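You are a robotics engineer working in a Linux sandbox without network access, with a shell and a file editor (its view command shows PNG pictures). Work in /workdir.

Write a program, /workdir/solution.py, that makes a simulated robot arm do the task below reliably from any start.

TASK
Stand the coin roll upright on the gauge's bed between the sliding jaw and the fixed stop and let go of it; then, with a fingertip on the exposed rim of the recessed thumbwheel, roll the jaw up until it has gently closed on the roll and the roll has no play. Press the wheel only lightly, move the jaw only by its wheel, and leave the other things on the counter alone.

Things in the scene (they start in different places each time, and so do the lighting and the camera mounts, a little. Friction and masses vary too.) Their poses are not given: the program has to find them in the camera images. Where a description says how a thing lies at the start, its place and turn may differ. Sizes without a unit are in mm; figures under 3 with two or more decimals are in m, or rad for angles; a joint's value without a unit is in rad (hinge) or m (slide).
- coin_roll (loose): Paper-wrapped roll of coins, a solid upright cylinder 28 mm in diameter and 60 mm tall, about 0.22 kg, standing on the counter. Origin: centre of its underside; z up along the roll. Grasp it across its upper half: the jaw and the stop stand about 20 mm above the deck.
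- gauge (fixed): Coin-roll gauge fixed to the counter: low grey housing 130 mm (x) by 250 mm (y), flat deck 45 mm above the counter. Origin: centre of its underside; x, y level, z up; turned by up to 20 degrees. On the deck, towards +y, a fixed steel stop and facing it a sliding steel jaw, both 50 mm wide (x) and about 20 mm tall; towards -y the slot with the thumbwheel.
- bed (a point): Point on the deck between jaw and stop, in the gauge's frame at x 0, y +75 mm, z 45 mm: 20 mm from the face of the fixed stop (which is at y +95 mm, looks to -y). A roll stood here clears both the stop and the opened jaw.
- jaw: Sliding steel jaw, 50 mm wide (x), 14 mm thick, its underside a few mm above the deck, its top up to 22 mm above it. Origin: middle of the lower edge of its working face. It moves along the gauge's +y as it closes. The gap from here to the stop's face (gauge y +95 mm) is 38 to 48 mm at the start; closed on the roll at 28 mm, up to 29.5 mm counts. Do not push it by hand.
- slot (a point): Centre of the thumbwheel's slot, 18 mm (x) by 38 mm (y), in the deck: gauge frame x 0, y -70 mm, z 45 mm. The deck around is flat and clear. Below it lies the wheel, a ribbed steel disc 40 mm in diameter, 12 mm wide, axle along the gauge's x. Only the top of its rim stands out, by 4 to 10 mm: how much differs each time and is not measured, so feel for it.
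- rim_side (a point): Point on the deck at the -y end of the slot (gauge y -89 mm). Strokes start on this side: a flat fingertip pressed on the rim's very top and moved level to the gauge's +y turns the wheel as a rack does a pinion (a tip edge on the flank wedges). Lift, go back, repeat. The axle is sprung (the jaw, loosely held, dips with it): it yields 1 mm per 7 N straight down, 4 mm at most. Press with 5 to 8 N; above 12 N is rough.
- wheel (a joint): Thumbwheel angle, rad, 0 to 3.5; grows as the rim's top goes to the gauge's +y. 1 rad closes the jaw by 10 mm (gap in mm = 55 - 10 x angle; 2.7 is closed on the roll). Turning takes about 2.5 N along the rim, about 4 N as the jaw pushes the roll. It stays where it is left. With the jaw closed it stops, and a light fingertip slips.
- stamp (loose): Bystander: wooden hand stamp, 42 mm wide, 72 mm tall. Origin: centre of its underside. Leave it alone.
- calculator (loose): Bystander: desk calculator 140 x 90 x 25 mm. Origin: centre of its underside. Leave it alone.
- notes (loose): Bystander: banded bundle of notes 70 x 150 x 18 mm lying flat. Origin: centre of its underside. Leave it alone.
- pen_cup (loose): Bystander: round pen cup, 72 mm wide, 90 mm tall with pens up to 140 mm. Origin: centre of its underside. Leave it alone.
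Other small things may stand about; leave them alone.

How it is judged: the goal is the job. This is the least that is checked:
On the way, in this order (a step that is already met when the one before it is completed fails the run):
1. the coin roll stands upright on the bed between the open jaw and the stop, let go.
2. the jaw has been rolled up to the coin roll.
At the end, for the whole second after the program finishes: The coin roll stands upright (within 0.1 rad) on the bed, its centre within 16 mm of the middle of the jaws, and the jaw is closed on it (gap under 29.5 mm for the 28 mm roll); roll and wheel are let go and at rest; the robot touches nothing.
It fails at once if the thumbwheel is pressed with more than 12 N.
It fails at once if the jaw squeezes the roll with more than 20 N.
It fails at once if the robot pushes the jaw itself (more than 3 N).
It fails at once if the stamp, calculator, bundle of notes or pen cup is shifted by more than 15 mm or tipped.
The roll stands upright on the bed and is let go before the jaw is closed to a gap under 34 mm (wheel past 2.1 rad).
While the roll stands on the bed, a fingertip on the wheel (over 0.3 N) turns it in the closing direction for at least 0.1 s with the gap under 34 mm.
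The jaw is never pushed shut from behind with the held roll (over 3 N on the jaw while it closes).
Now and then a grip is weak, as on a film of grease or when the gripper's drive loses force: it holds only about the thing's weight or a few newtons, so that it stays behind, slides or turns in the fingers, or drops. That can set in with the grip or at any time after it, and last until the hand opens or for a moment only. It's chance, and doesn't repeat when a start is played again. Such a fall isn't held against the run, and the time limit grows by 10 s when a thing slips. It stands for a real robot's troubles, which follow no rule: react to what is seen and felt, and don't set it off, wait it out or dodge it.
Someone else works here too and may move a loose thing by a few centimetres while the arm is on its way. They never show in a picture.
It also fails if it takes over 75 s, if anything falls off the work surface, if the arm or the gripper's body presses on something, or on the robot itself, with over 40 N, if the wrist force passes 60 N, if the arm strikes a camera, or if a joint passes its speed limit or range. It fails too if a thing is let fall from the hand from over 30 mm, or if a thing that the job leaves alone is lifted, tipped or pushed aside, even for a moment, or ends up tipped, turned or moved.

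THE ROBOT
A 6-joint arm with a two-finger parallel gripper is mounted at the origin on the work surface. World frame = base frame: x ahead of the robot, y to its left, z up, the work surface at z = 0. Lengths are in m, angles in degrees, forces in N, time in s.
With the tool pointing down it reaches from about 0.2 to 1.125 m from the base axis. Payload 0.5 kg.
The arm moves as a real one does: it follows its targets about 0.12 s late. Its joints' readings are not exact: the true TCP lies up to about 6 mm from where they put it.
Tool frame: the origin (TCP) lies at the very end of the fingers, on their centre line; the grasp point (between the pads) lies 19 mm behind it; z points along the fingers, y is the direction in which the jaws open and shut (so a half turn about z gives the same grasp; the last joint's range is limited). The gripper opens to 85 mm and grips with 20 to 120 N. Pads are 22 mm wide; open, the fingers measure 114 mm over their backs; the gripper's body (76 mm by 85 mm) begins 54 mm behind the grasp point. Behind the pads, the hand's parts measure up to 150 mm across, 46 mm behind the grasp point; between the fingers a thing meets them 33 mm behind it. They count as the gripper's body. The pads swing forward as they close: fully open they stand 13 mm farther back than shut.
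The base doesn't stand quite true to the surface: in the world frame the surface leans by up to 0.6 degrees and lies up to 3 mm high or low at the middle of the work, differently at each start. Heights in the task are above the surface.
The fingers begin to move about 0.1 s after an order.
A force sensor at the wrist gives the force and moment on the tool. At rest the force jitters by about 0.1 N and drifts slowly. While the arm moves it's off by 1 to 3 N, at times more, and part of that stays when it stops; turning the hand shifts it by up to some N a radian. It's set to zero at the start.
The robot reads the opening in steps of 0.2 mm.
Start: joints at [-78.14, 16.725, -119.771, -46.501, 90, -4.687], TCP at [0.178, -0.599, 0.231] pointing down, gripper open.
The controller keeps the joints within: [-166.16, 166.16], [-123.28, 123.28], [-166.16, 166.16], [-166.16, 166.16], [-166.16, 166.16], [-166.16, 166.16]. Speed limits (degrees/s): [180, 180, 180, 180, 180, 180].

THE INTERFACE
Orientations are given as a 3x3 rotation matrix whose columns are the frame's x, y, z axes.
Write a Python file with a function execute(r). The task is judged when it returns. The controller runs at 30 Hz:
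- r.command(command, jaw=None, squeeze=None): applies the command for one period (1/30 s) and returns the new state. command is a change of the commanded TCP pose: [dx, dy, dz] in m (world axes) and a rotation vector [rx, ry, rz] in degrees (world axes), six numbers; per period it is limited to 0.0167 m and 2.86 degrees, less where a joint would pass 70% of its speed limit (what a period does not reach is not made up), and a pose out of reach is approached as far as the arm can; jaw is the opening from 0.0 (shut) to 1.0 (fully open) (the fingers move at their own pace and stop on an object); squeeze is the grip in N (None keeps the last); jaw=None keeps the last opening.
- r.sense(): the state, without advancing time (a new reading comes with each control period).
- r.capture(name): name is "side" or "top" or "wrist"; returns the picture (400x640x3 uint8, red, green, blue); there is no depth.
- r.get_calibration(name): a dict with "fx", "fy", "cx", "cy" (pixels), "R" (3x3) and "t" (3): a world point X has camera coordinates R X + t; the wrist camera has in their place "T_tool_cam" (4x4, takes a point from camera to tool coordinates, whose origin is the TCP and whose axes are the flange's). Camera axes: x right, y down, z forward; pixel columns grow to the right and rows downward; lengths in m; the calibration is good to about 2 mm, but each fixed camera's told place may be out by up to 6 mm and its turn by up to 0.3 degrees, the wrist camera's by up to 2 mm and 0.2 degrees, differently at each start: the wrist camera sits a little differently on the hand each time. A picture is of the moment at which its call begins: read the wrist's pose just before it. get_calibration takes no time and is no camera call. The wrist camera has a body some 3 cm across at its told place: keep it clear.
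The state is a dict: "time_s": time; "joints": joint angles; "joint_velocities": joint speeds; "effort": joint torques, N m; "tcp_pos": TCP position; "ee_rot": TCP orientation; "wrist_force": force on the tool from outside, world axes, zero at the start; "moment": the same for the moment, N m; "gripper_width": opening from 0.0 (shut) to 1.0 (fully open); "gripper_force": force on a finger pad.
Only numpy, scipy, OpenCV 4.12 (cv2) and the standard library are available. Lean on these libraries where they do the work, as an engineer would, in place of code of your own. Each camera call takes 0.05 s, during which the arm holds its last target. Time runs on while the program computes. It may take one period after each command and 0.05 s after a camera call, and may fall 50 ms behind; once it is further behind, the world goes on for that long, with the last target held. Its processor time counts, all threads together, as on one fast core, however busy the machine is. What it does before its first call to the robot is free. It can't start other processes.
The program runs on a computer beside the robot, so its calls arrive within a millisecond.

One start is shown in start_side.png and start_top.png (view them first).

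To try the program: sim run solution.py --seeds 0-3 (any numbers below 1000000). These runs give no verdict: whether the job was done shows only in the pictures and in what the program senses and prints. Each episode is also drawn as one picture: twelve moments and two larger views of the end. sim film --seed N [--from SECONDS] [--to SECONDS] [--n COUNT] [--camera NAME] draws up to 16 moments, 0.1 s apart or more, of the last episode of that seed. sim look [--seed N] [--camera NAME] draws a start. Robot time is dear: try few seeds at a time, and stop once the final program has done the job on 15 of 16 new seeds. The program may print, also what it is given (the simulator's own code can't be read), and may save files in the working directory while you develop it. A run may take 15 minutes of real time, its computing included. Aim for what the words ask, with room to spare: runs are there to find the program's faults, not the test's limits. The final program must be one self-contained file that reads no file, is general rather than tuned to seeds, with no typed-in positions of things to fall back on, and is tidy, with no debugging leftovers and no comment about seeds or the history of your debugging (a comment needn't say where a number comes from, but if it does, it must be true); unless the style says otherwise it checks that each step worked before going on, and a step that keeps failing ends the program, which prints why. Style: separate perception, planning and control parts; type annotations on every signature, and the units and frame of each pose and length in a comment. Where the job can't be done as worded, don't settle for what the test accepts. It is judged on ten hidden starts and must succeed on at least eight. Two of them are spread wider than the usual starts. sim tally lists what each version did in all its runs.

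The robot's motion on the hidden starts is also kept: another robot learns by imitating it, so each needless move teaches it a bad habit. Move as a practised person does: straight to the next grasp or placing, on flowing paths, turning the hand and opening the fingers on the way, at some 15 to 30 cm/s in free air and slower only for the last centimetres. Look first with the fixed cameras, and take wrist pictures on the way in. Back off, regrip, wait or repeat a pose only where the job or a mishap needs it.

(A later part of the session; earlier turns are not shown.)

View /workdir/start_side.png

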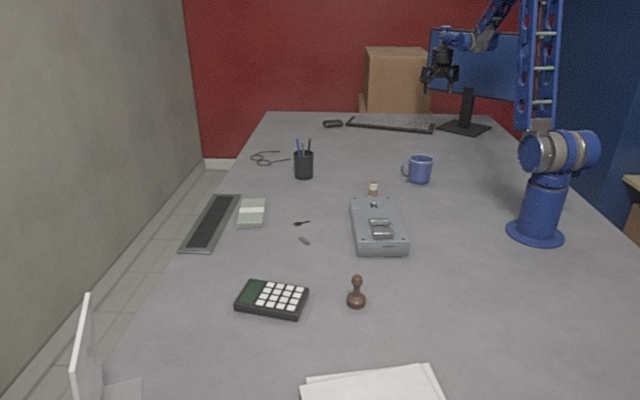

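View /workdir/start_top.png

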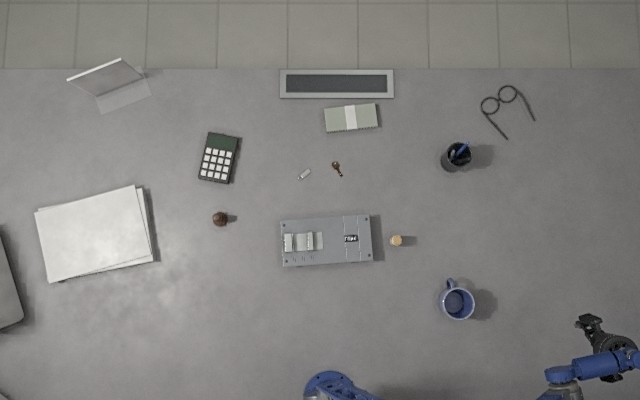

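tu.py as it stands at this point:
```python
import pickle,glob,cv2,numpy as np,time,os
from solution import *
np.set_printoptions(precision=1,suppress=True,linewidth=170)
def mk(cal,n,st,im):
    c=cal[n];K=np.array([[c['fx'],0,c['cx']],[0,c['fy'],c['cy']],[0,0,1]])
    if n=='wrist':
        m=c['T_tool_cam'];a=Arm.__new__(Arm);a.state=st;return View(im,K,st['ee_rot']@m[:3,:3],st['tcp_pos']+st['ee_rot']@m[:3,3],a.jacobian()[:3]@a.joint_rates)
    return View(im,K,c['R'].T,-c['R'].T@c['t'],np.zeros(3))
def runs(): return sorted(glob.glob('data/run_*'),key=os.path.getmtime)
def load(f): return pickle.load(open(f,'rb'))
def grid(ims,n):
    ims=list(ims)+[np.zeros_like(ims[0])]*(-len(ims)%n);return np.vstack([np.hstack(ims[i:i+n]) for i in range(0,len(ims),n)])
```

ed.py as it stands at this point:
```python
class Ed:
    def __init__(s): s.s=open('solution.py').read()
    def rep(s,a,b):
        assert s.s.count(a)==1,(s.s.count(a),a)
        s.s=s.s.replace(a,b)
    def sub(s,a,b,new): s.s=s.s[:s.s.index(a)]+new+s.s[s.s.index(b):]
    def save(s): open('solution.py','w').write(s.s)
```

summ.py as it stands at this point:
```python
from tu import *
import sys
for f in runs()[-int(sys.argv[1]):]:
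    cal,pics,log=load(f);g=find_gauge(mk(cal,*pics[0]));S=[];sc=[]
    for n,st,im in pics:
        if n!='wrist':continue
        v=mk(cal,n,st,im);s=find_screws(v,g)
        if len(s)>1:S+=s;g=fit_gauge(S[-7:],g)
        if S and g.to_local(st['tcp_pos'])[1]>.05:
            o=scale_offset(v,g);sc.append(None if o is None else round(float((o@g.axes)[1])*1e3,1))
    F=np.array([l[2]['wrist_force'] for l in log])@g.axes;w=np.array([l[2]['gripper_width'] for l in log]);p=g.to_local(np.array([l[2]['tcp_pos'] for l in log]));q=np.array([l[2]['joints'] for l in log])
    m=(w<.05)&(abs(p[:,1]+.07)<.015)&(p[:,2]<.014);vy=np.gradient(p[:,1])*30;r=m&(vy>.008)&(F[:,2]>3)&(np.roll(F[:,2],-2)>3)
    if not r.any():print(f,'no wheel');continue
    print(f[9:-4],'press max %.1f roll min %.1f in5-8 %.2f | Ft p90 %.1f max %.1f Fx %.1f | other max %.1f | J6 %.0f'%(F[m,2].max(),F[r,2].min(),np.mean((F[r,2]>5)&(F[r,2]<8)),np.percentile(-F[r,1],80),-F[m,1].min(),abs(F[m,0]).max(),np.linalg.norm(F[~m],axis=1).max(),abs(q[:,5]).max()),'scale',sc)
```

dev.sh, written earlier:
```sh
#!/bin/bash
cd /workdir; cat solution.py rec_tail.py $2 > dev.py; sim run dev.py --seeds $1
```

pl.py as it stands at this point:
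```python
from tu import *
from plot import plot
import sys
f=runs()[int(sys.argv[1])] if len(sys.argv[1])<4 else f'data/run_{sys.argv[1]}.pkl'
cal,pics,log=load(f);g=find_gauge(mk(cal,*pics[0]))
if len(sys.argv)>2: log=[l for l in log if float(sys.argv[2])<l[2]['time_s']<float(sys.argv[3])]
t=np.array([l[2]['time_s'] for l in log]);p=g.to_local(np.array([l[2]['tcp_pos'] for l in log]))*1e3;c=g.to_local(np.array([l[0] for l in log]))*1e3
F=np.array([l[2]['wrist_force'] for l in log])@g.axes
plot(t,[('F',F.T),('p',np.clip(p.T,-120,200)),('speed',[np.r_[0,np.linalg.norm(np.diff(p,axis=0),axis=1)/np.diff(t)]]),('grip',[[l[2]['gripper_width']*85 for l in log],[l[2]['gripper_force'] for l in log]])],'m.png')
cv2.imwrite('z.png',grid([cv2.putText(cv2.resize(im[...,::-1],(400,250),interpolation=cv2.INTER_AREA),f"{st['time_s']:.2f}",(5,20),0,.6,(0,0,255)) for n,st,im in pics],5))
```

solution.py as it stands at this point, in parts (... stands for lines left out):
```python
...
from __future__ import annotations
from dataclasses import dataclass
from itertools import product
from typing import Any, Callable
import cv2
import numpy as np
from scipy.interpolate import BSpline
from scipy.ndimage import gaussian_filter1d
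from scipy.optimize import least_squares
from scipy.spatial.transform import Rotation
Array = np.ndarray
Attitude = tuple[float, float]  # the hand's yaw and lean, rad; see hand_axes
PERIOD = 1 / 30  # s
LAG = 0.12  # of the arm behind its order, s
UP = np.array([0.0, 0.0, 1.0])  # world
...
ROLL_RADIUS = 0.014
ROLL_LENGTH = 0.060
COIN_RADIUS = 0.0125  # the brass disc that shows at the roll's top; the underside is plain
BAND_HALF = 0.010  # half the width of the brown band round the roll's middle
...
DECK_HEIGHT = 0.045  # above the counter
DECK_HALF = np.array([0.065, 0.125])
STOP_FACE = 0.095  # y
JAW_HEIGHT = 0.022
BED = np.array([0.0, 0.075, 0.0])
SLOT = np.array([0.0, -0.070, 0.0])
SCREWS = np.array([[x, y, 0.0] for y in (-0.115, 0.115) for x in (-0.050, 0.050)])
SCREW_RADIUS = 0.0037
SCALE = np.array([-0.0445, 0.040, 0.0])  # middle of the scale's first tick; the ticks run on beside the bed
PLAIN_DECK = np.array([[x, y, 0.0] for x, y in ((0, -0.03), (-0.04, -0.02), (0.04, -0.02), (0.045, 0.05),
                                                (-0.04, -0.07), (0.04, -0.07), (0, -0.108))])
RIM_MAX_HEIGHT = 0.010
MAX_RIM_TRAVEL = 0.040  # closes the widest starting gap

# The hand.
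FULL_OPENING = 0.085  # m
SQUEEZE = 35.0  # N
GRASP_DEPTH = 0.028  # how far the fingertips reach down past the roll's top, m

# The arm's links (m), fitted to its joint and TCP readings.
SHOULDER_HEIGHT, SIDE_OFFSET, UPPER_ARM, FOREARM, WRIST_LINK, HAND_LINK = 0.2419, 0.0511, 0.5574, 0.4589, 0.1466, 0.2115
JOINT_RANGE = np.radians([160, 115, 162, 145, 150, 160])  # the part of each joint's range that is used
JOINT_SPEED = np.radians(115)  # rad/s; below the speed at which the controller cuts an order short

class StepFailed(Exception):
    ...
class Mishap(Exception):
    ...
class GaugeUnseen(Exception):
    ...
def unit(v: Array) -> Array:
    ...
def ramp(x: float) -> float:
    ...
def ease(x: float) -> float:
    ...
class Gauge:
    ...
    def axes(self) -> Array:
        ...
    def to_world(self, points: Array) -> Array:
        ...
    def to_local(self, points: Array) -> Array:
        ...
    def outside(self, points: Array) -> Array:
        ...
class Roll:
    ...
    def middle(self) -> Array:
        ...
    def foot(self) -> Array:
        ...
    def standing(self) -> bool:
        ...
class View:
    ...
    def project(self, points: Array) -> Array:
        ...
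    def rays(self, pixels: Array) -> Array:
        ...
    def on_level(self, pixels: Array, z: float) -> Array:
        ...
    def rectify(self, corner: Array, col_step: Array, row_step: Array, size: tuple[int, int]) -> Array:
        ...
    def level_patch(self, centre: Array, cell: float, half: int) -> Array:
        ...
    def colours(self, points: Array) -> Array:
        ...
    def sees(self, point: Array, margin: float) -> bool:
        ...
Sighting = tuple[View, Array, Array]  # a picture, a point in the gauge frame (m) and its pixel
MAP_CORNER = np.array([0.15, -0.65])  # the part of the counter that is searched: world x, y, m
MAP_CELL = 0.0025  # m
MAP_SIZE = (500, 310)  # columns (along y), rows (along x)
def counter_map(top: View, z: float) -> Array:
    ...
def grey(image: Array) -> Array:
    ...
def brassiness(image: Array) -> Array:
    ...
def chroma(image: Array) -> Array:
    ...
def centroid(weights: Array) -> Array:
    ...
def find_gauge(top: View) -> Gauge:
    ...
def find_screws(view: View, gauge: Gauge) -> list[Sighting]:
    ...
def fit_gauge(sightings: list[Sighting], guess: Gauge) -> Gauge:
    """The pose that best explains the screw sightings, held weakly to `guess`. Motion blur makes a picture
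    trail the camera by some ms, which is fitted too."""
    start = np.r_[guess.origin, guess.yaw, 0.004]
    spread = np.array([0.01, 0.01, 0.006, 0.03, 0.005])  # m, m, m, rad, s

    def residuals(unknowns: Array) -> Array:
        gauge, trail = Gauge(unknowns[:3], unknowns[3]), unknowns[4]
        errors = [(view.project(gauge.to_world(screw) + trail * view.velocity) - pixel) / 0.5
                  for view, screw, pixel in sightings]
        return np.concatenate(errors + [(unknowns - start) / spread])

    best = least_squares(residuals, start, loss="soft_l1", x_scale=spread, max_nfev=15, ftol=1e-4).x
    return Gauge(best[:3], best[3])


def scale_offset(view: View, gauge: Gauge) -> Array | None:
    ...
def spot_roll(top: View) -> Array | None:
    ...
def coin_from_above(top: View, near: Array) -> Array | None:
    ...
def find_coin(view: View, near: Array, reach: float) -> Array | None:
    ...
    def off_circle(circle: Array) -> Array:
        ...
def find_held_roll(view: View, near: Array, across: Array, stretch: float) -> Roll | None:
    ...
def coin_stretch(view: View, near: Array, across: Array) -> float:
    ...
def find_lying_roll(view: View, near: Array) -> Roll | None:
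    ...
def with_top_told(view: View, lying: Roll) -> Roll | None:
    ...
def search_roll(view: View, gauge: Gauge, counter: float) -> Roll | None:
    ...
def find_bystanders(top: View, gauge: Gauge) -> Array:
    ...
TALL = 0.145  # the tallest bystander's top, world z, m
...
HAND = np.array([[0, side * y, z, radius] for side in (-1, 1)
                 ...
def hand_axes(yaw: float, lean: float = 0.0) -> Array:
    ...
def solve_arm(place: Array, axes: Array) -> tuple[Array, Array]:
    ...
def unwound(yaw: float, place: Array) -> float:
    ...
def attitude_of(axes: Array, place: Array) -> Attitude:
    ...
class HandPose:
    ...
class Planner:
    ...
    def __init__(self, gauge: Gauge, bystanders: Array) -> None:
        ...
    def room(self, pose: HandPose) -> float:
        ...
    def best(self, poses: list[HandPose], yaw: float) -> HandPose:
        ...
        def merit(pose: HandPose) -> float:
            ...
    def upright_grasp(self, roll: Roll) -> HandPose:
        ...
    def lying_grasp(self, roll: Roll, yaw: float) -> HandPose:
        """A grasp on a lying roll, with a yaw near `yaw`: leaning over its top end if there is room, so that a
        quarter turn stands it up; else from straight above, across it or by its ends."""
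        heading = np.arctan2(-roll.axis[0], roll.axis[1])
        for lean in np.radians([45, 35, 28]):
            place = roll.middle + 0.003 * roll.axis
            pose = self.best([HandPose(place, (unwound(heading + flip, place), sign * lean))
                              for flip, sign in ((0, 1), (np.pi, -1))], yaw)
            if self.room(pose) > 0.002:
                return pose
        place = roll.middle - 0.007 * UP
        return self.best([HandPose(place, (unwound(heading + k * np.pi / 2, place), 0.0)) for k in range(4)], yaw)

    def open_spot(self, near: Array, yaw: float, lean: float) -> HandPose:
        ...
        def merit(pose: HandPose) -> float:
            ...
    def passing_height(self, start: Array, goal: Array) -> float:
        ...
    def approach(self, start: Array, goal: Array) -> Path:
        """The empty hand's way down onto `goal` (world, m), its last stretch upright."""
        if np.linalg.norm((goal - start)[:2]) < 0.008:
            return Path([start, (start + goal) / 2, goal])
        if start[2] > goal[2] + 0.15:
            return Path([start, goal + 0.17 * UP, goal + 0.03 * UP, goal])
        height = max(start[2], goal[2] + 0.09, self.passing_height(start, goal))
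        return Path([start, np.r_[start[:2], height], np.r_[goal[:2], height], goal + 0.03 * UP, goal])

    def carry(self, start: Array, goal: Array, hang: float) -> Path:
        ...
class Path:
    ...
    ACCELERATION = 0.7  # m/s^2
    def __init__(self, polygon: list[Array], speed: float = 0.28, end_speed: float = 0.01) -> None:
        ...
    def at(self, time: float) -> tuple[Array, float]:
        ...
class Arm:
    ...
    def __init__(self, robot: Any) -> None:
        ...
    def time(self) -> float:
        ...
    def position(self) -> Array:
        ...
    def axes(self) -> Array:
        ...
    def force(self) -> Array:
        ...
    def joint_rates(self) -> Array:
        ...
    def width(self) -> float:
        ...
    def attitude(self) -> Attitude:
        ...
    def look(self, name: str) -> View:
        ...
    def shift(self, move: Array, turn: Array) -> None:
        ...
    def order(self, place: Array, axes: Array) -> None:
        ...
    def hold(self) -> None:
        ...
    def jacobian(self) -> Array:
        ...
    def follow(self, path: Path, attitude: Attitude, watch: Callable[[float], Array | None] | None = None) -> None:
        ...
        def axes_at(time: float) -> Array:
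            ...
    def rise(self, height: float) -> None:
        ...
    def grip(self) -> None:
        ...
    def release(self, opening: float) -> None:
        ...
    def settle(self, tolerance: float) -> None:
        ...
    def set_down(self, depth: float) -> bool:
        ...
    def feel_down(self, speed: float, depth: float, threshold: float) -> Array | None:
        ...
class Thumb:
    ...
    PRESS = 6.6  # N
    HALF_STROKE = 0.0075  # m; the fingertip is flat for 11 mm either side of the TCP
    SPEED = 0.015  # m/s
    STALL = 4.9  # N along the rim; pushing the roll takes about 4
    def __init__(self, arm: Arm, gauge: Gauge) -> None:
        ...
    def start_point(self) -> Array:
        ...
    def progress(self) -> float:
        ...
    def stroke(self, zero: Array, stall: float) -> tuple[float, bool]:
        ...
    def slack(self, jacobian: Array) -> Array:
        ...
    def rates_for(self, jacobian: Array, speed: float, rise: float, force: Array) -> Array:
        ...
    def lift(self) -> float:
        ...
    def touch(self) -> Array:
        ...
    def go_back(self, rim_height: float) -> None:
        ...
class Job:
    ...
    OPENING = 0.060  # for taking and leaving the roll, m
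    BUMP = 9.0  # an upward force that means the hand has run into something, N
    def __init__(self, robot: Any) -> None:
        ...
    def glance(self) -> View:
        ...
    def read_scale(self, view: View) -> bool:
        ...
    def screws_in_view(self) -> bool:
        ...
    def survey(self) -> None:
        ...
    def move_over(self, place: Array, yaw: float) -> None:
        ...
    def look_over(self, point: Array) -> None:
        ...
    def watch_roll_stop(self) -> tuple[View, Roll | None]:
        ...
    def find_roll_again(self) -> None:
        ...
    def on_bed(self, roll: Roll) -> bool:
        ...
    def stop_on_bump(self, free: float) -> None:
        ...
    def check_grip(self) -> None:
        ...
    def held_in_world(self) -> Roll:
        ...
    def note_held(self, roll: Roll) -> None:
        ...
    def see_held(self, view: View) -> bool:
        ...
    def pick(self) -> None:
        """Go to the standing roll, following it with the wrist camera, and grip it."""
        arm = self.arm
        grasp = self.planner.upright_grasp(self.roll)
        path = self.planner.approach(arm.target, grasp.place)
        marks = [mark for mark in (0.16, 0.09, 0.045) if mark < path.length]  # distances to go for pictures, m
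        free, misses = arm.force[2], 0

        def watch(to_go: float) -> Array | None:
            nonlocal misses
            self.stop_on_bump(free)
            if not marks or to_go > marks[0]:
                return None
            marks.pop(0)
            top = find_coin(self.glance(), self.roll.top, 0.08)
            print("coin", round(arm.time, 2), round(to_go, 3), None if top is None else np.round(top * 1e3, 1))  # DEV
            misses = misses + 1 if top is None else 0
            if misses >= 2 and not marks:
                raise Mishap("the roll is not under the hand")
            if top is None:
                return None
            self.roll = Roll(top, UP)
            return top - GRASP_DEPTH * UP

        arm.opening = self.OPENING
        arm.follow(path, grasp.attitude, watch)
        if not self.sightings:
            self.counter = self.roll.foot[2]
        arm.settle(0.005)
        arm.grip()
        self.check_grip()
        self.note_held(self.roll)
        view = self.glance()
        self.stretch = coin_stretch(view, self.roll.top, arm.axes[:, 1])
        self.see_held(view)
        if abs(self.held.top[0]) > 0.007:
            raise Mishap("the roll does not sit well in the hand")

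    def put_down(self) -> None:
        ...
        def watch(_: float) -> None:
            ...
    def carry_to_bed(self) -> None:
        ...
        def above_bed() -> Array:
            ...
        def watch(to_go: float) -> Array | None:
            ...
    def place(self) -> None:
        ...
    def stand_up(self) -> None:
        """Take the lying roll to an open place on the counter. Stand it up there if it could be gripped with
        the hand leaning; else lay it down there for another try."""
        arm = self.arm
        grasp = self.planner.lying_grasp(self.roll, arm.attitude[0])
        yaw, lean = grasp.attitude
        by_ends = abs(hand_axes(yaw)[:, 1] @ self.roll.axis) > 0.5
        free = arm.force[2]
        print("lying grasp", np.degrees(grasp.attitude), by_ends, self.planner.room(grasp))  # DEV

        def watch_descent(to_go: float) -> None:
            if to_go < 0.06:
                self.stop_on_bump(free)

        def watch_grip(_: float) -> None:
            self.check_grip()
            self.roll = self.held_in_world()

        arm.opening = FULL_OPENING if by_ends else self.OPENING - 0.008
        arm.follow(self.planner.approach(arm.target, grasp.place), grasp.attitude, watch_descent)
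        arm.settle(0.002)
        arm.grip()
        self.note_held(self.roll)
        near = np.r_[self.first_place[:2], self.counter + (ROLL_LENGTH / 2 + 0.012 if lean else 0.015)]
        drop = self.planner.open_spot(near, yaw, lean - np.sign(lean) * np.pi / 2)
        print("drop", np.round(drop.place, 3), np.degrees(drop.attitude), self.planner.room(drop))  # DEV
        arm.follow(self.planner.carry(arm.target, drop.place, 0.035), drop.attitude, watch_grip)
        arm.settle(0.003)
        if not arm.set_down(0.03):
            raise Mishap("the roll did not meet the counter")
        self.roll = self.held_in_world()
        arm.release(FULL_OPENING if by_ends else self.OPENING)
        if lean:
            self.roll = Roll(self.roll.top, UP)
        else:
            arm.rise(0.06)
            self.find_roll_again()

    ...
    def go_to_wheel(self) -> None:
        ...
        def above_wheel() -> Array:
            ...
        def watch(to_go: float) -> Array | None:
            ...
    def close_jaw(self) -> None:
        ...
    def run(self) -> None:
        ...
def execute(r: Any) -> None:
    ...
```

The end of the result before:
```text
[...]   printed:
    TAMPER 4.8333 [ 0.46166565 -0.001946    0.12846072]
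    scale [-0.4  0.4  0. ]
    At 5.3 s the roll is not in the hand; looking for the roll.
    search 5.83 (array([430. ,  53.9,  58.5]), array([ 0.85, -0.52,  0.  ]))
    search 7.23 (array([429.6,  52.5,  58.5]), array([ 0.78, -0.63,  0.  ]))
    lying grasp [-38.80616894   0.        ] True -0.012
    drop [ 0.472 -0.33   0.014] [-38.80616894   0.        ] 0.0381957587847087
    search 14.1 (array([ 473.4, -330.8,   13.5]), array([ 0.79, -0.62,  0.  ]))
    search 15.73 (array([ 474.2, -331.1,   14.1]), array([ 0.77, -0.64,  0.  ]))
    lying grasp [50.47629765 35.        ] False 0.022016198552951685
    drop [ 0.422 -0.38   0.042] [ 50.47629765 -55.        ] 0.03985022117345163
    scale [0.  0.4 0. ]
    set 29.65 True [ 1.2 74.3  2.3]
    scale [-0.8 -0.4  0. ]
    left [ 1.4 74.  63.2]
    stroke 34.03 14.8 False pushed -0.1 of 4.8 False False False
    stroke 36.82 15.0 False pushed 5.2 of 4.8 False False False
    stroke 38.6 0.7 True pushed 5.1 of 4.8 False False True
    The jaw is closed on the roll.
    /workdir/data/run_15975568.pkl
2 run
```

```bash
cd /workdir; python3 - <<'E'
from tu import *
cal,pics,log=load('data/run_15987233.pkl')
for c,j,s in log[::5]:
    if 17.2<s['time_s']<18.6 or 24.5<s['time_s']<26 or 29.5<s['time_s']<34.6:print(round(s['time_s'],1),s['tcp_pos']*1e3,(s['tcp_pos']-c)*1e3,np.degrees(attitude_of(s['ee_rot'],s['tcp_pos'])),s['wrist_force'],round(s['gripper_width']*85),round(s['gripper_force']))
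print([(round(s['time_s'],2),s['wrist_force']) for c,j,s in log if np.linalg.norm(s['wrist_force'])>15])
cv2.imwrite('z.png',grid([cv2.putText(cv2.resize(im[150:350,220:430,::-1],None,fx=2,fy=2),f"{st['time_s']:.2f}",(5,20),0,.6,(0,0,255)) for n,st,im in pics if 30<st['time_s']<36.5],4))
E
sim film --seed 17 --from 7 --to 35 --n 16
```

View /workdir/z.png

```text
17.2 [ 484.  -273.4   52. ] [ 0.9  3.1 15.3] [43.6 34.8] [-0.7  0.9 -1.5] 52 0
17.4 [ 484.2 -273.7   35.7] [ 1.   2.9 11.5] [44.  35.1] [ 0.3  0.1 -0.4] 52 0
17.6 [ 484.1 -275.5   24.1] [0.9 1.1 7. ] [43.9 35.2] [ 0.1  0.6 -0.5] 52 0
17.7 [ 483.5 -276.8   17.8] [ 0.3 -0.3  2.5] [43.7 35.1] [-0.4  0.4  0. ] 52 0
17.9 [ 483.2 -277.4   16.7] [ 0.1 -0.9  1.4] [43.7 35.2] [ 0.  -0.1  0.1] 52 0
18.1 [ 483.5 -277.3   16.8] [ 0.3 -0.8  1.5] [43.7 35.2] [2.  2.4 1.6] 29 1
18.2 [ 483.6 -277.4   17.3] [ 0.5 -0.8 -1.1] [43.7 35.3] [-1.6  2.   7. ] 23 34
18.4 [ 485.8 -279.7   24.3] [ 2.7 -3.2  2.4] [43.6 35.5] [-1.   1.2 30.2] 12 20
18.6 [ 485.9 -280.8   25.4] [ 2.8 -4.3  3.5] [43.6 34.5] [ 1.5 -4.4 12.6] 15 6
24.6 [ 475.9 -281.    48.2] [-1.   0.2 14.4] [42.2 34.9] [-0.4 -0.2  0.4] 52 0
24.8 [ 476.4 -281.2   33. ] [-0.4  0.  10.7] [42.5 35.1] [ 0.5 -0.7  0.8] 52 0
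25.0 [ 477.  -281.7   22.3] [ 0.1 -0.5  6. ] [42.5 35.2] [ 0.2 -0.7 -0.1] 52 0
25.1 [ 477.  -282.    17.2] [ 0.1 -0.7  1.9] [42.5 35.1] [0.3 0.1 0.3] 52 0
25.3 [ 477.  -282.1   16.7] [ 0.1 -0.8  1.4] [42.5 35.2] [ 0.2 -0.1  0.2] 48 0
25.5 [ 477.4 -281.9   17.1] [ 0.5 -0.7  1.8] [42.5 35.2] [-0.7  2.5  5.6] 24 32
25.6 [ 477.4 -282.    17.2] [ 0.5 -0.7 -2. ] [42.5 35.2] [-1.9  2.   9.6] 23 34
25.8 [ 477.7 -282.1   17.2] [ 0.8 -0.9 -7.7] [42.6 33.7] [-1.   1.2 -0.4] 23 34
26.0 [ 477.7 -282.4   21.9] [  0.8  -1.1 -12.5] [42.6 31.1] [-0.3 -0.2 -3. ] 23 34
29.6 [ 432.8 -275.9   44.5] [ 0.3 -0.9  2.7] [ 42.5 -54.8] [ 0.  -0.2 -2. ] 23 34
29.8 [ 432.8 -275.9   42.3] [ 0.3 -0.9  3. ] [ 42.5 -54.8] [ 0.1 -0.1 -1.9] 23 34
30.0 [ 432.7 -275.9   39.7] [ 0.2 -0.9  2.9] [ 42.5 -54.8] [-0.4 -0.2 -2.4] 23 34
30.1 [ 432.7 -275.9   37.2] [ 0.2 -0.9  2.9] [ 42.5 -54.8] [ 0.   0.2 -1.6] 23 34
30.3 [ 432.7 -275.8   34.6] [ 0.2 -0.8  2.8] [ 42.5 -54.8] [-0.1  0.2 -2.3] 23 34
30.5 [ 432.7 -275.8   32.1] [ 0.2 -0.8  2.8] [ 42.5 -54.8] [-0.2  0.1 -1.6] 23 34
30.6 [ 432.7 -275.8   29.6] [ 0.2 -0.8  2.8] [ 42.5 -54.8] [-0.   0.2 -2. ] 23 34
30.8 [ 432.7 -275.8   27.1] [ 0.2 -0.8  2.8] [ 42.5 -54.8] [ 0.8 -0.3 -2.1] 23 34
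31.0 [ 432.7 -275.9   24.7] [ 0.2 -0.9  2.9] [ 42.5 -54.9] [ 0.4 -0.3  3.3] 23 35
31.1 [ 432.6 -275.7   24.4] [ 0.1 -0.7  0.8] [ 42.5 -54.9] [-0.2  0.5 -0.3] 26 0
31.3 [ 432.6 -275.7   24.3] [ 0.1 -0.7  0.7] [ 42.5 -54.9] [-0.  -0.   0.5] 51 0
31.5 [ 431.7 -274.8   20.4] [-0.7  0.1 -3.3] [ 41.1 -53.7] [ 0.4 -0.3 -0.6] 60 0
31.6 [ 431.3 -274.6   19.4] [-1.   0.3 -4.4] [ 37.6 -49.8] [-0.6 -0.4  0.7] 60 0
31.8 [ 431.3 -274.8   19.4] [-1.   0.  -4.4] [ 32.4 -43.6] [ 0.5 -0.2  0.5] 60 0
32.0 [ 431.2 -275.    19.7] [-1.  -0.2 -4.3] [ 25.9 -36.1] [-0.4  0.8  0.1] 60 0
32.1 [ 431.  -275.1   20. ] [-1.2 -0.3 -4. ] [ 18.8 -28. ] [-0.  -0.7  0.4] 60 0
32.3 [ 429.3 -277.1   20.5] [-2.7 -2.4 -3.7] [ 11.4 -19.9] [ 0.1  0.5 -0.8] 60 0
32.5 [ 430.  -278.8   25. ] [-1.9 -4.1  0.8] [  4.8 -12. ] [ 0.  -0.3  1.4] 60 0
32.6 [ 430.2 -278.8   26.4] [-1.7 -4.2  2.1] [-0.6 -5.8] [-0.2  0.7  0.8] 60 0
32.8 [ 430.2 -278.4   26.5] [-1.6 -3.8  2.2] [-4.1 -1.7] [0.4 0.4 0.7] 60 0
33.0 [ 430.6 -277.8   26.3] [-1.2 -3.2  2. ] [-5.4 -0.1] [-0.1 -0.1  0. ] 60 0
33.1 [ 431.5 -276.8   26.1] [-0.3 -2.2  1.7] [-5.5  0.1] [0.1 0.1 0.2] 60 0
33.3 [ 431.9 -275.8   25.8] [ 0.1 -1.3  1.4] [-5.4  0.1] [0.4 0.  0.1] 60 0
33.5 [ 432.  -275.4   25.7] [ 0.2 -0.8  1.2] [-5.3  0.1] [ 0.2 -0.   0.3] 47 0
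33.6 [ 431.9 -275.4   25.7] [ 0.1 -0.8  1.3] [-5.3  0.2] [-0.6  0.7  3.1] 27 34
33.9 [ 430.9 -274.6   25.8] [ -1.   -0.6 -11.8] [-5.3  0. ] [ 0.4  0.7 -2.9] 27 17
34.0 [ 431.3 -274.1   37.4] [-0.7 -0.5  1.3] [-5.3  0.1] [0.  0.6 0.6] 27 9
34.2 [ 432.4 -274.8   38.5] [ 0.4 -1.1  5.2] [-5.3  0.2] [-0.2  0.1 -0.7] 27 12
34.4 [ 433.  -275.2   37.5] [ 1.  -1.6  3.4] [-5.3  0.3] [-0.8 -0.1  1.3] 27 13
34.5 [ 432.8 -275.1   37.1] [ 0.8 -1.4  2.9] [-5.3  0.3] [-0.1  0.1  0.2] 45 0
[(8.85, array([-5.5, -1.3, 21. ])), (18.28, array([ 1.8, -1.9, 20. ])), (18.32, array([-1.3,  1.4, 22.7])), (18.35, array([ 1.5, -0.4, 27.4])), (18.38, array([-1. ,  1.2, 30.2])), (18.42, array([ 0.6, -1. , 29.5])), (18.45, array([-0.1, -0.5, 27.5])), (18.48, array([-0.2, -3.5, 19.9])), (18.52, array([ 1.6, -4.6, 16.5]))]
picture: /workdir/pics/part_1_17.png
```

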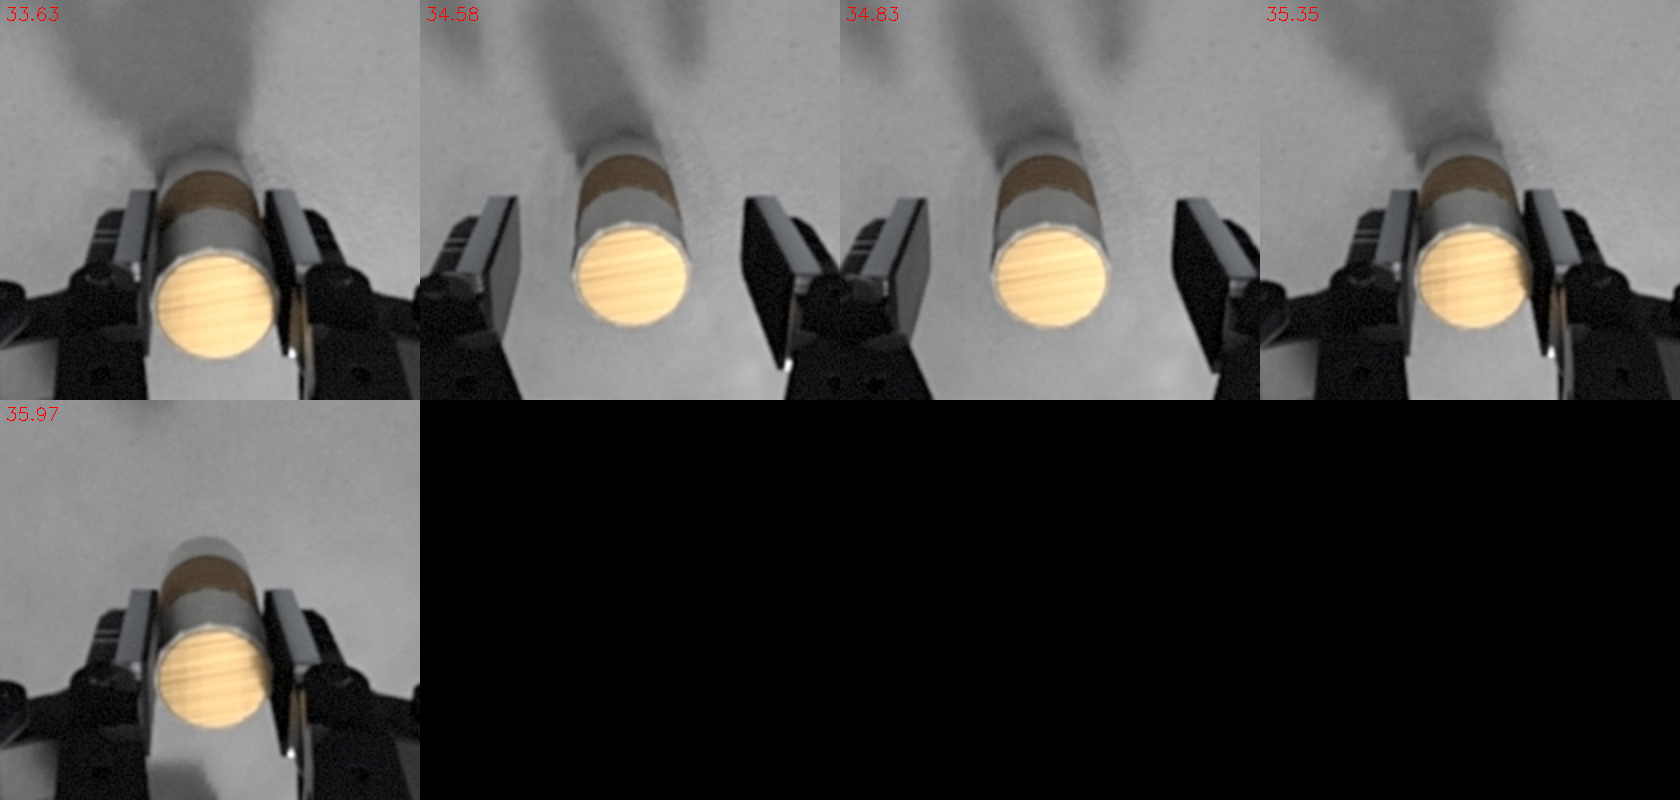

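```bash
cd /workdir; python3 - <<'E'
from ed import Ed
e=Ed()
e.rep("GRASP_DEPTH = 0.028","GRASP_DEPTH = 0.025")
e.rep("guess.yaw, 0.004]","guess.yaw, 0.003]")
e.rep("            place = roll.middle + 0.003 * roll.axis\n","            place = roll.middle + 0.005 * roll.axis + (0.003 + PAD_HALF_WIDTH * np.sin(lean) - ROLL_RADIUS) * UP\n")
e.rep("roll.middle - 0.007 * UP","roll.middle + (0.005 - ROLL_RADIUS) * UP")
e.rep("SQUEEZE = 35.0","PAD_HALF_WIDTH = 0.011  # m\nSQUEEZE = 35.0")
e.rep('''        if np.linalg.norm((goal - start)[:2]) < 0.008:
            return Path([start, (start + goal) / 2, goal])
''','')
e.rep('''        path = self.planner.approach(arm.target, grasp.place)
        marks''','''        lined_up = (np.linalg.norm((grasp.place - arm.target)[:2]) < 0.008
                    and np.allclose(arm.attitude, grasp.attitude, atol=0.3))
        path = Path([arm.target, grasp.place]) if lined_up else self.planner.approach(arm.target, grasp.place)
        marks''')
e.rep("if mark < path.length]","if mark < min(path.length, path.points[:, 2].max() - grasp.place[2] + 0.03)]")
e.rep("(ROLL_LENGTH / 2 + 0.012 if lean","(ROLL_LENGTH / 2 + 0.011 if lean")
e.save()
E
./dev.sh 20-27 | grep -v "^ *gauge\|held\|touch\|drawn"; python3 summ.py 8
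```

```text
seed 20: ran (15.78 s)
  peaks (forces smoothed over 0.04 s; joint_speed as a share of its limit): {'wrist_N': 9.11, 'joint_speed': 0.22}; upsets: ['coin_roll was moved 26 mm at 1.6 s']
  printed:
    coin 1.92 0.159 [ 519.4 -215.6   56.9]
    coin 2.33 0.087 [ 519.1 -216.8   56.5]
    coin 2.58 0.038 [ 519.  -217.6   58.9]
    scale [0.  0.4 0. ]
    set 6.62 True [ 0.9 74.3 -0.3]
    scale [0. 0. 0.]
    left [ 0.1 75.2 59.1]
    stroke 11.45 15.1 False pushed 1.1 of 6.4 False False False
    stroke 13.97 11.0 True pushed 6.1 of 6.4 False False True
    The jaw is closed on the roll.
    /workdir/data/run_16047606.pkl
seed 21: ran (15.5 s)
  peaks (forces smoothed over 0.04 s; joint_speed as a share of its limit): {'wrist_N': 10.95, 'joint_speed': 0.28}
  printed:
    coin 1.68 0.152 [ 526.9 -363.8   71.7]
    coin 2.07 0.087 [ 528.5 -360.7   62.9]
    coin 2.32 0.037 [ 528.5 -360.8   63.1]
    scale [0.4 0.8 0. ]
    set 6.8 True [ 1.  74.9 -0.2]
    scale [0.4 0.  0. ]
    left [-0.8 75.8 58.4]
    stroke 11.43 15.3 False pushed 3.7 of 6.2 False False False
    stroke 13.68 5.5 True pushed 6.1 of 6.2 False False True
    The jaw is closed on the roll.
    /workdir/data/run_16048117.pkl
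seed 22: ran (17.32 s)
  peaks (forces smoothed over 0.04 s; joint_speed as a share of its limit): {'wrist_N': 10.86, 'joint_speed': 0.19}
  printed:
    coin 2.08 0.152 [ 589.9 -235.6   64.4]
    coin 2.5 0.084 [ 590.8 -232.8   57.1]
    coin 2.72 0.042 [ 590.7 -232.9   57.3]
    scale [-0.4  2.   0. ]
    set 6.35 True [ 0.9 73.7  0.7]
    scale [ 0.4 -0.   0. ]
    left [ 0.5 74.3 61. ]
    stroke 10.4 15.3 False pushed -0.0 of 6.1 False False False
    stroke 13.18 14.9 False pushed 3.4 of 6.1 False False False
    stroke 15.5 7.3 True pushed 6.4 of 6.1 False False True
    The jaw is closed on the roll.
    /workdir/data/run_16050941.pkl
seed 23: ran (15.63 s)
  peaks (forces smoothed over 0.04 s; joint_speed as a share of its limit): {'wrist_N': 9.38, 'joint_speed': 0.31}; upsets: ['coin_roll was moved 27 mm at 0.9 s']
  printed:
    coin 1.32 0.151 None
    coin 1.67 0.089 [ 451.9 -371.4   63.5]
    coin 1.95 0.044 [ 451.8 -371.9   64.5]
    scale [0.4 0.4 0. ]
    set 6.43 True [ 1.2 74.4  1.3]
    scale [ 0.4 -0.   0. ]
    left [-0.  75.5 60. ]
    stroke 11.2 15.1 False pushed 0.6 of 5.5 False False False
    stroke 13.82 10.5 True pushed 5.4 of 5.5 False False True
    The jaw is closed on the roll.
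    /workdir/data/run_16047308.pkl
seed 24: ran (18.53 s)
  peaks (forces smoothed over 0.04 s; joint_speed as a share of its limit): {'wrist_N': 10.04, 'joint_speed': 0.44}; upsets: ['coin_roll was moved 35 mm at 1.5 s']
  printed:
    coin 1.82 0.157 [ 553.6 -366.8   50.4]
    coin 2.23 0.086 [ 552.2 -367.3   52.7]
    coin 2.45 0.044 [ 551.7 -367.5   54.3]
    At 4.3 s the roll was slipping in the hand; looking for the roll.
    search 4.77 (array([ 552.6, -370.1,   25.6]), array([0., 0., 1.]))
    coin 5.52 0.09 [ 554.1 -370.7   56.2]
    coin 5.9 0.042 [ 554.7 -371.1   57.7]
    scale [-0.4  1.2  0. ]
    set 10.23 True [ 1.8 74.1  5.9]
    scale [0. 0. 0.]
    left [-0.6 72.2 67.1]
    stroke 14.23 14.9 False pushed 0.6 of 4.4 False False False
    stroke 16.72 10.1 True pushed 5.2 of 4.4 False False True
    The jaw is closed on the roll.
    /workdir/data/run_16074013.pkl
seed 25: ran (16.75 s)
  peaks (forces smoothed over 0.04 s; joint_speed as a share of its limit): {'wrist_N': 8.04, 'joint_speed': 0.26}
  printed:
    coin 1.18 0.154 [ 356.6 -363.8   61.3]
    coin 1.57 0.083 [ 356.7 -363.9   60.5]
    coin 1.78 0.039 [ 356.6 -364.4   62. ]
    scale [0.8 0.4 0. ]
    set 5.67 True [ 1.1 73.8  1.2]
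    scale [0. 0. 0.]
    left [ 0.7 74.8 60.8]
    stroke 9.83 15.5 False pushed -0.0 of 5.7 False False False
    stroke 12.68 15.1 False pushed 3.7 of 5.7 False False False
    stroke 14.93 5.1 True pushed 6.0 of 5.7 False False True
    The jaw is closed on the roll.
    /workdir/data/run_16068416.pkl
seed 26: ran (15.12 s)
  peaks (forces smoothed over 0.04 s; joint_speed as a share of its limit): {'wrist_N': 8.56, 'joint_speed': 0.2}
  printed:
    coin 1.92 0.16 [ 514.6 -193.8   39.6]
    coin 2.33 0.088 [ 510.3 -203.8   53.3]
    coin 2.58 0.039 [ 509.4 -205.1   54.1]
    scale None
    scale [ 0.4 -0.8  0. ]
    set 6.33 True [ 0.4 74.   1. ]
    scale [-1.2  0.4  0. ]
    left [ 1.2 75.2 60.1]
    stroke 10.62 15.5 False pushed 0.4 of 5.8 False False False
    stroke 13.3 13.1 True pushed 6.2 of 5.8 False False True
    The jaw is closed on the roll.
    /workdir/data/run_16071367.pkl
seed 27: ran (18.12 s)
  peaks (forces smoothed over 0.04 s; joint_speed as a share of its limit): {'wrist_N': 9.03, 'joint_speed': 0.25}; upsets: ['coin_roll was moved 32 mm at 1.2 s']
  printed:
    coin 1.65 0.16 [ 505.6 -340.3   55.2]
    coin 2.07 0.086 [ 505.8 -340.3   54.6]
    coin 2.28 0.044 [ 505.8 -340.6   55.9]
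    scale [-0.   1.2  0. ]
    set 6.83 True [ 1.  74.3  1.2]
    scale [0. 0. 0.]
    left [ 0.8 74.3 61.8]
    stroke 11.53 15.2 False pushed 0.0 of 5.6 False False False
    stroke 14.35 15.2 False pushed 5.1 of 5.6 False False False
    stroke 16.3 1.9 True pushed 5.6 of 5.6 False False True
    The jaw is closed on the roll.
    /workdir/data/run_16073255.pkl
8 run
16047308 press max 7.7 roll min 5.0 in5-8 1.00 | Ft p90 3.6 max 7.2 Fx 3.5 | other max 5.7 | J6 111 scale [0.4, 0.4]
16047606 press max 8.1 roll min 5.7 in5-8 0.98 | Ft p90 3.0 max 6.3 Fx 4.3 | other max 10.3 | J6 102 scale [0.4, 0.4]
16048117 press max 8.2 roll min 5.0 in5-8 0.93 | Ft p90 3.4 max 8.2 Fx 2.5 | other max 10.9 | J6 116 scale [0.8, 0.8]
16050941 press max 7.2 roll min 5.9 in5-8 1.00 | Ft p90 3.1 max 6.1 Fx 4.0 | other max 12.2 | J6 76 scale [2.0, 2.0]
16068416 press max 7.6 roll min 5.4 in5-8 1.00 | Ft p90 2.9 max 5.4 Fx 4.6 | other max 8.7 | J6 84 scale [0.4, 0.4]
16071367 press max 7.1 roll min 5.8 in5-8 1.00 | Ft p90 3.1 max 6.4 Fx 4.2 | other max 11.4 | J6 88 scale [None, -0.8, -0.4]
16073255 press max 8.1 roll min 5.1 in5-8 0.97 | Ft p90 3.2 max 7.3 Fx 2.5 | other max 11.0 | J6 116 scale [1.2, 1.2]
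16074013 press max 7.6 roll min 5.1 in5-8 1.00 | Ft p90 3.4 max 7.2 Fx 4.6 | other max 13.0 | J6 112 scale [1.2, 1.2]
```

```bash
cd /workdir; python3 - <<'E'
from tu import *
cal,pics,log=load('data/run_16074013.pkl')
for c,j,s in log[::2]:
    if 3<s['time_s']<4.8:print(round(s['time_s'],2),s['tcp_pos']*1e3,s['wrist_force'],round(s['gripper_width']*85,1),round(s['gripper_force']))
k=None;o=[]
for n,st,im in pics:
    if st['gripper_force']>10:
        v=mk(cal,n,st,im);a=st['tcp_pos']+.026*UP,st['ee_rot'][:,1];k=k or coin_stretch(v,*a);h=find_held_roll(v,*a,k);print(st['time_s'],k,h and ((h.foot-st['tcp_pos'])@st['ee_rot']*1e3,(h.top-st['tcp_pos'])@st['ee_rot']*1e3))
        o.append(cv2.resize(im[190:330,270:380,::-1],None,fx=2,fy=2,interpolation=cv2.INTER_CUBIC))
cv2.imwrite('z.png',grid(o,len(o)))
E
```

View /workdir/z.png

```text
3.03 [ 553.  -367.7   31.7] [ 0.3  0.1 -0.1] 60.0 0
3.1 [ 552.8 -368.1   31.6] [ 0.2  0.2 -0.3] 51.7 0
3.17 [ 552.5 -368.4   31.5] [0.3 0.2 0. ] 41.9 0
3.23 [ 552.3 -368.3   31.3] [-1.   1.8  1.5] 31.9 1
3.3 [ 552.3 -368.5   31.4] [0.1 0.6 3.1] 26.4 34
3.42 [ 552.3 -368.5   31.4] [-0.1  0.4  1.2] 26.4 34
3.48 [ 552.2 -368.4   31.3] [0.1 0.2 0.6] 26.4 35
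3.55 [ 551.  -367.4   31.5] [ 0.5 -0.6 -2.5] 27.3 10
3.62 [ 549.9 -366.5   35.7] [-0.2  0.1 -2.6] 26.3 35
3.68 [ 550.4 -367.    39.9] [-0.   1.  -1.1] 26.3 34
3.75 [ 550.2 -366.8   40. ] [-0.5  0.7 -3.3] 26.3 35
3.82 [ 550.7 -367.2   40.5] [ 0.2  0.7 -2.5] 26.3 35
3.88 [ 551.4 -367.8   41.1] [ 0.1  0.5 -2.4] 26.3 35
3.95 [ 551.9 -368.1   41.3] [ 0.3  0.4 -2. ] 26.3 35
4.02 [ 551.9 -368.2   40.3] [ 0.   0.3 -2.3] 26.3 35
4.08 [ 551.8 -368.1   38.7] [ 0.3  0.5 -2.5] 26.3 35
4.15 [ 551.7 -368.    37. ] [-0.5  0.3 -2. ] 26.3 35
4.22 [ 551.6 -367.9   35.2] [-0.1  0.3 -2.4] 26.3 35
4.28 [ 551.6 -367.9   33.8] [-1.3  2.1  6.4] 26.3 35
4.35 [ 551.9 -368.1   33.7] [-2.8  3.3  7.7] 26.3 35
4.42 [ 551.9 -368.1   33.7] [-2.3  2.7  7. ] 26.3 35
4.48 [ 552.  -368.2   33.7] [0.8 0.1 0.5] 34.5 0
4.6 [ 551.8 -368.1   33.5] [-0.2  0.4 -0.5] 51.9 0
4.67 [ 551.8 -368.1   33.5] [-0.2  0.5 -0.1] 59.7 0
4.73 [ 551.8 -368.1   33.6] [-0.1  0.3 -0.1] 60.0 0
3.3 0.9928668204440015 (array([ 1.3, -1.8, 35. ]), array([  1.3,  -1.9, -25. ]))
6.7167 0.9928668204440015 (array([-0.6, -2.1, 34.2]), array([  0.9,  -2.1, -25.8]))
7.3333 0.9928668204440015 (array([-0.8, -2.4, 34.3]), array([  0.9,  -2.1, -25.7]))
7.95 0.9928668204440015 (array([-0.8, -2.7, 34.2]), array([  0.9,  -2.2, -25.8]))
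8.5667 0.9928668204440015 (array([-0.7, -2.7, 32.6]), array([  1.9,  -2.4, -27.4]))
8.8833 0.9928668204440015 (array([-0.6, -2.7, 33. ]), array([  1.7,  -2.4, -26.9]))
9.2 0.9928668204440015 (array([-0.4, -2.6, 32.9]), array([  1.8,  -2.4, -27. ]))
9.55 0.9928668204440015 (array([-0.5, -2.4, 32.7]), array([  1.9,  -2.4, -27.3]))
```

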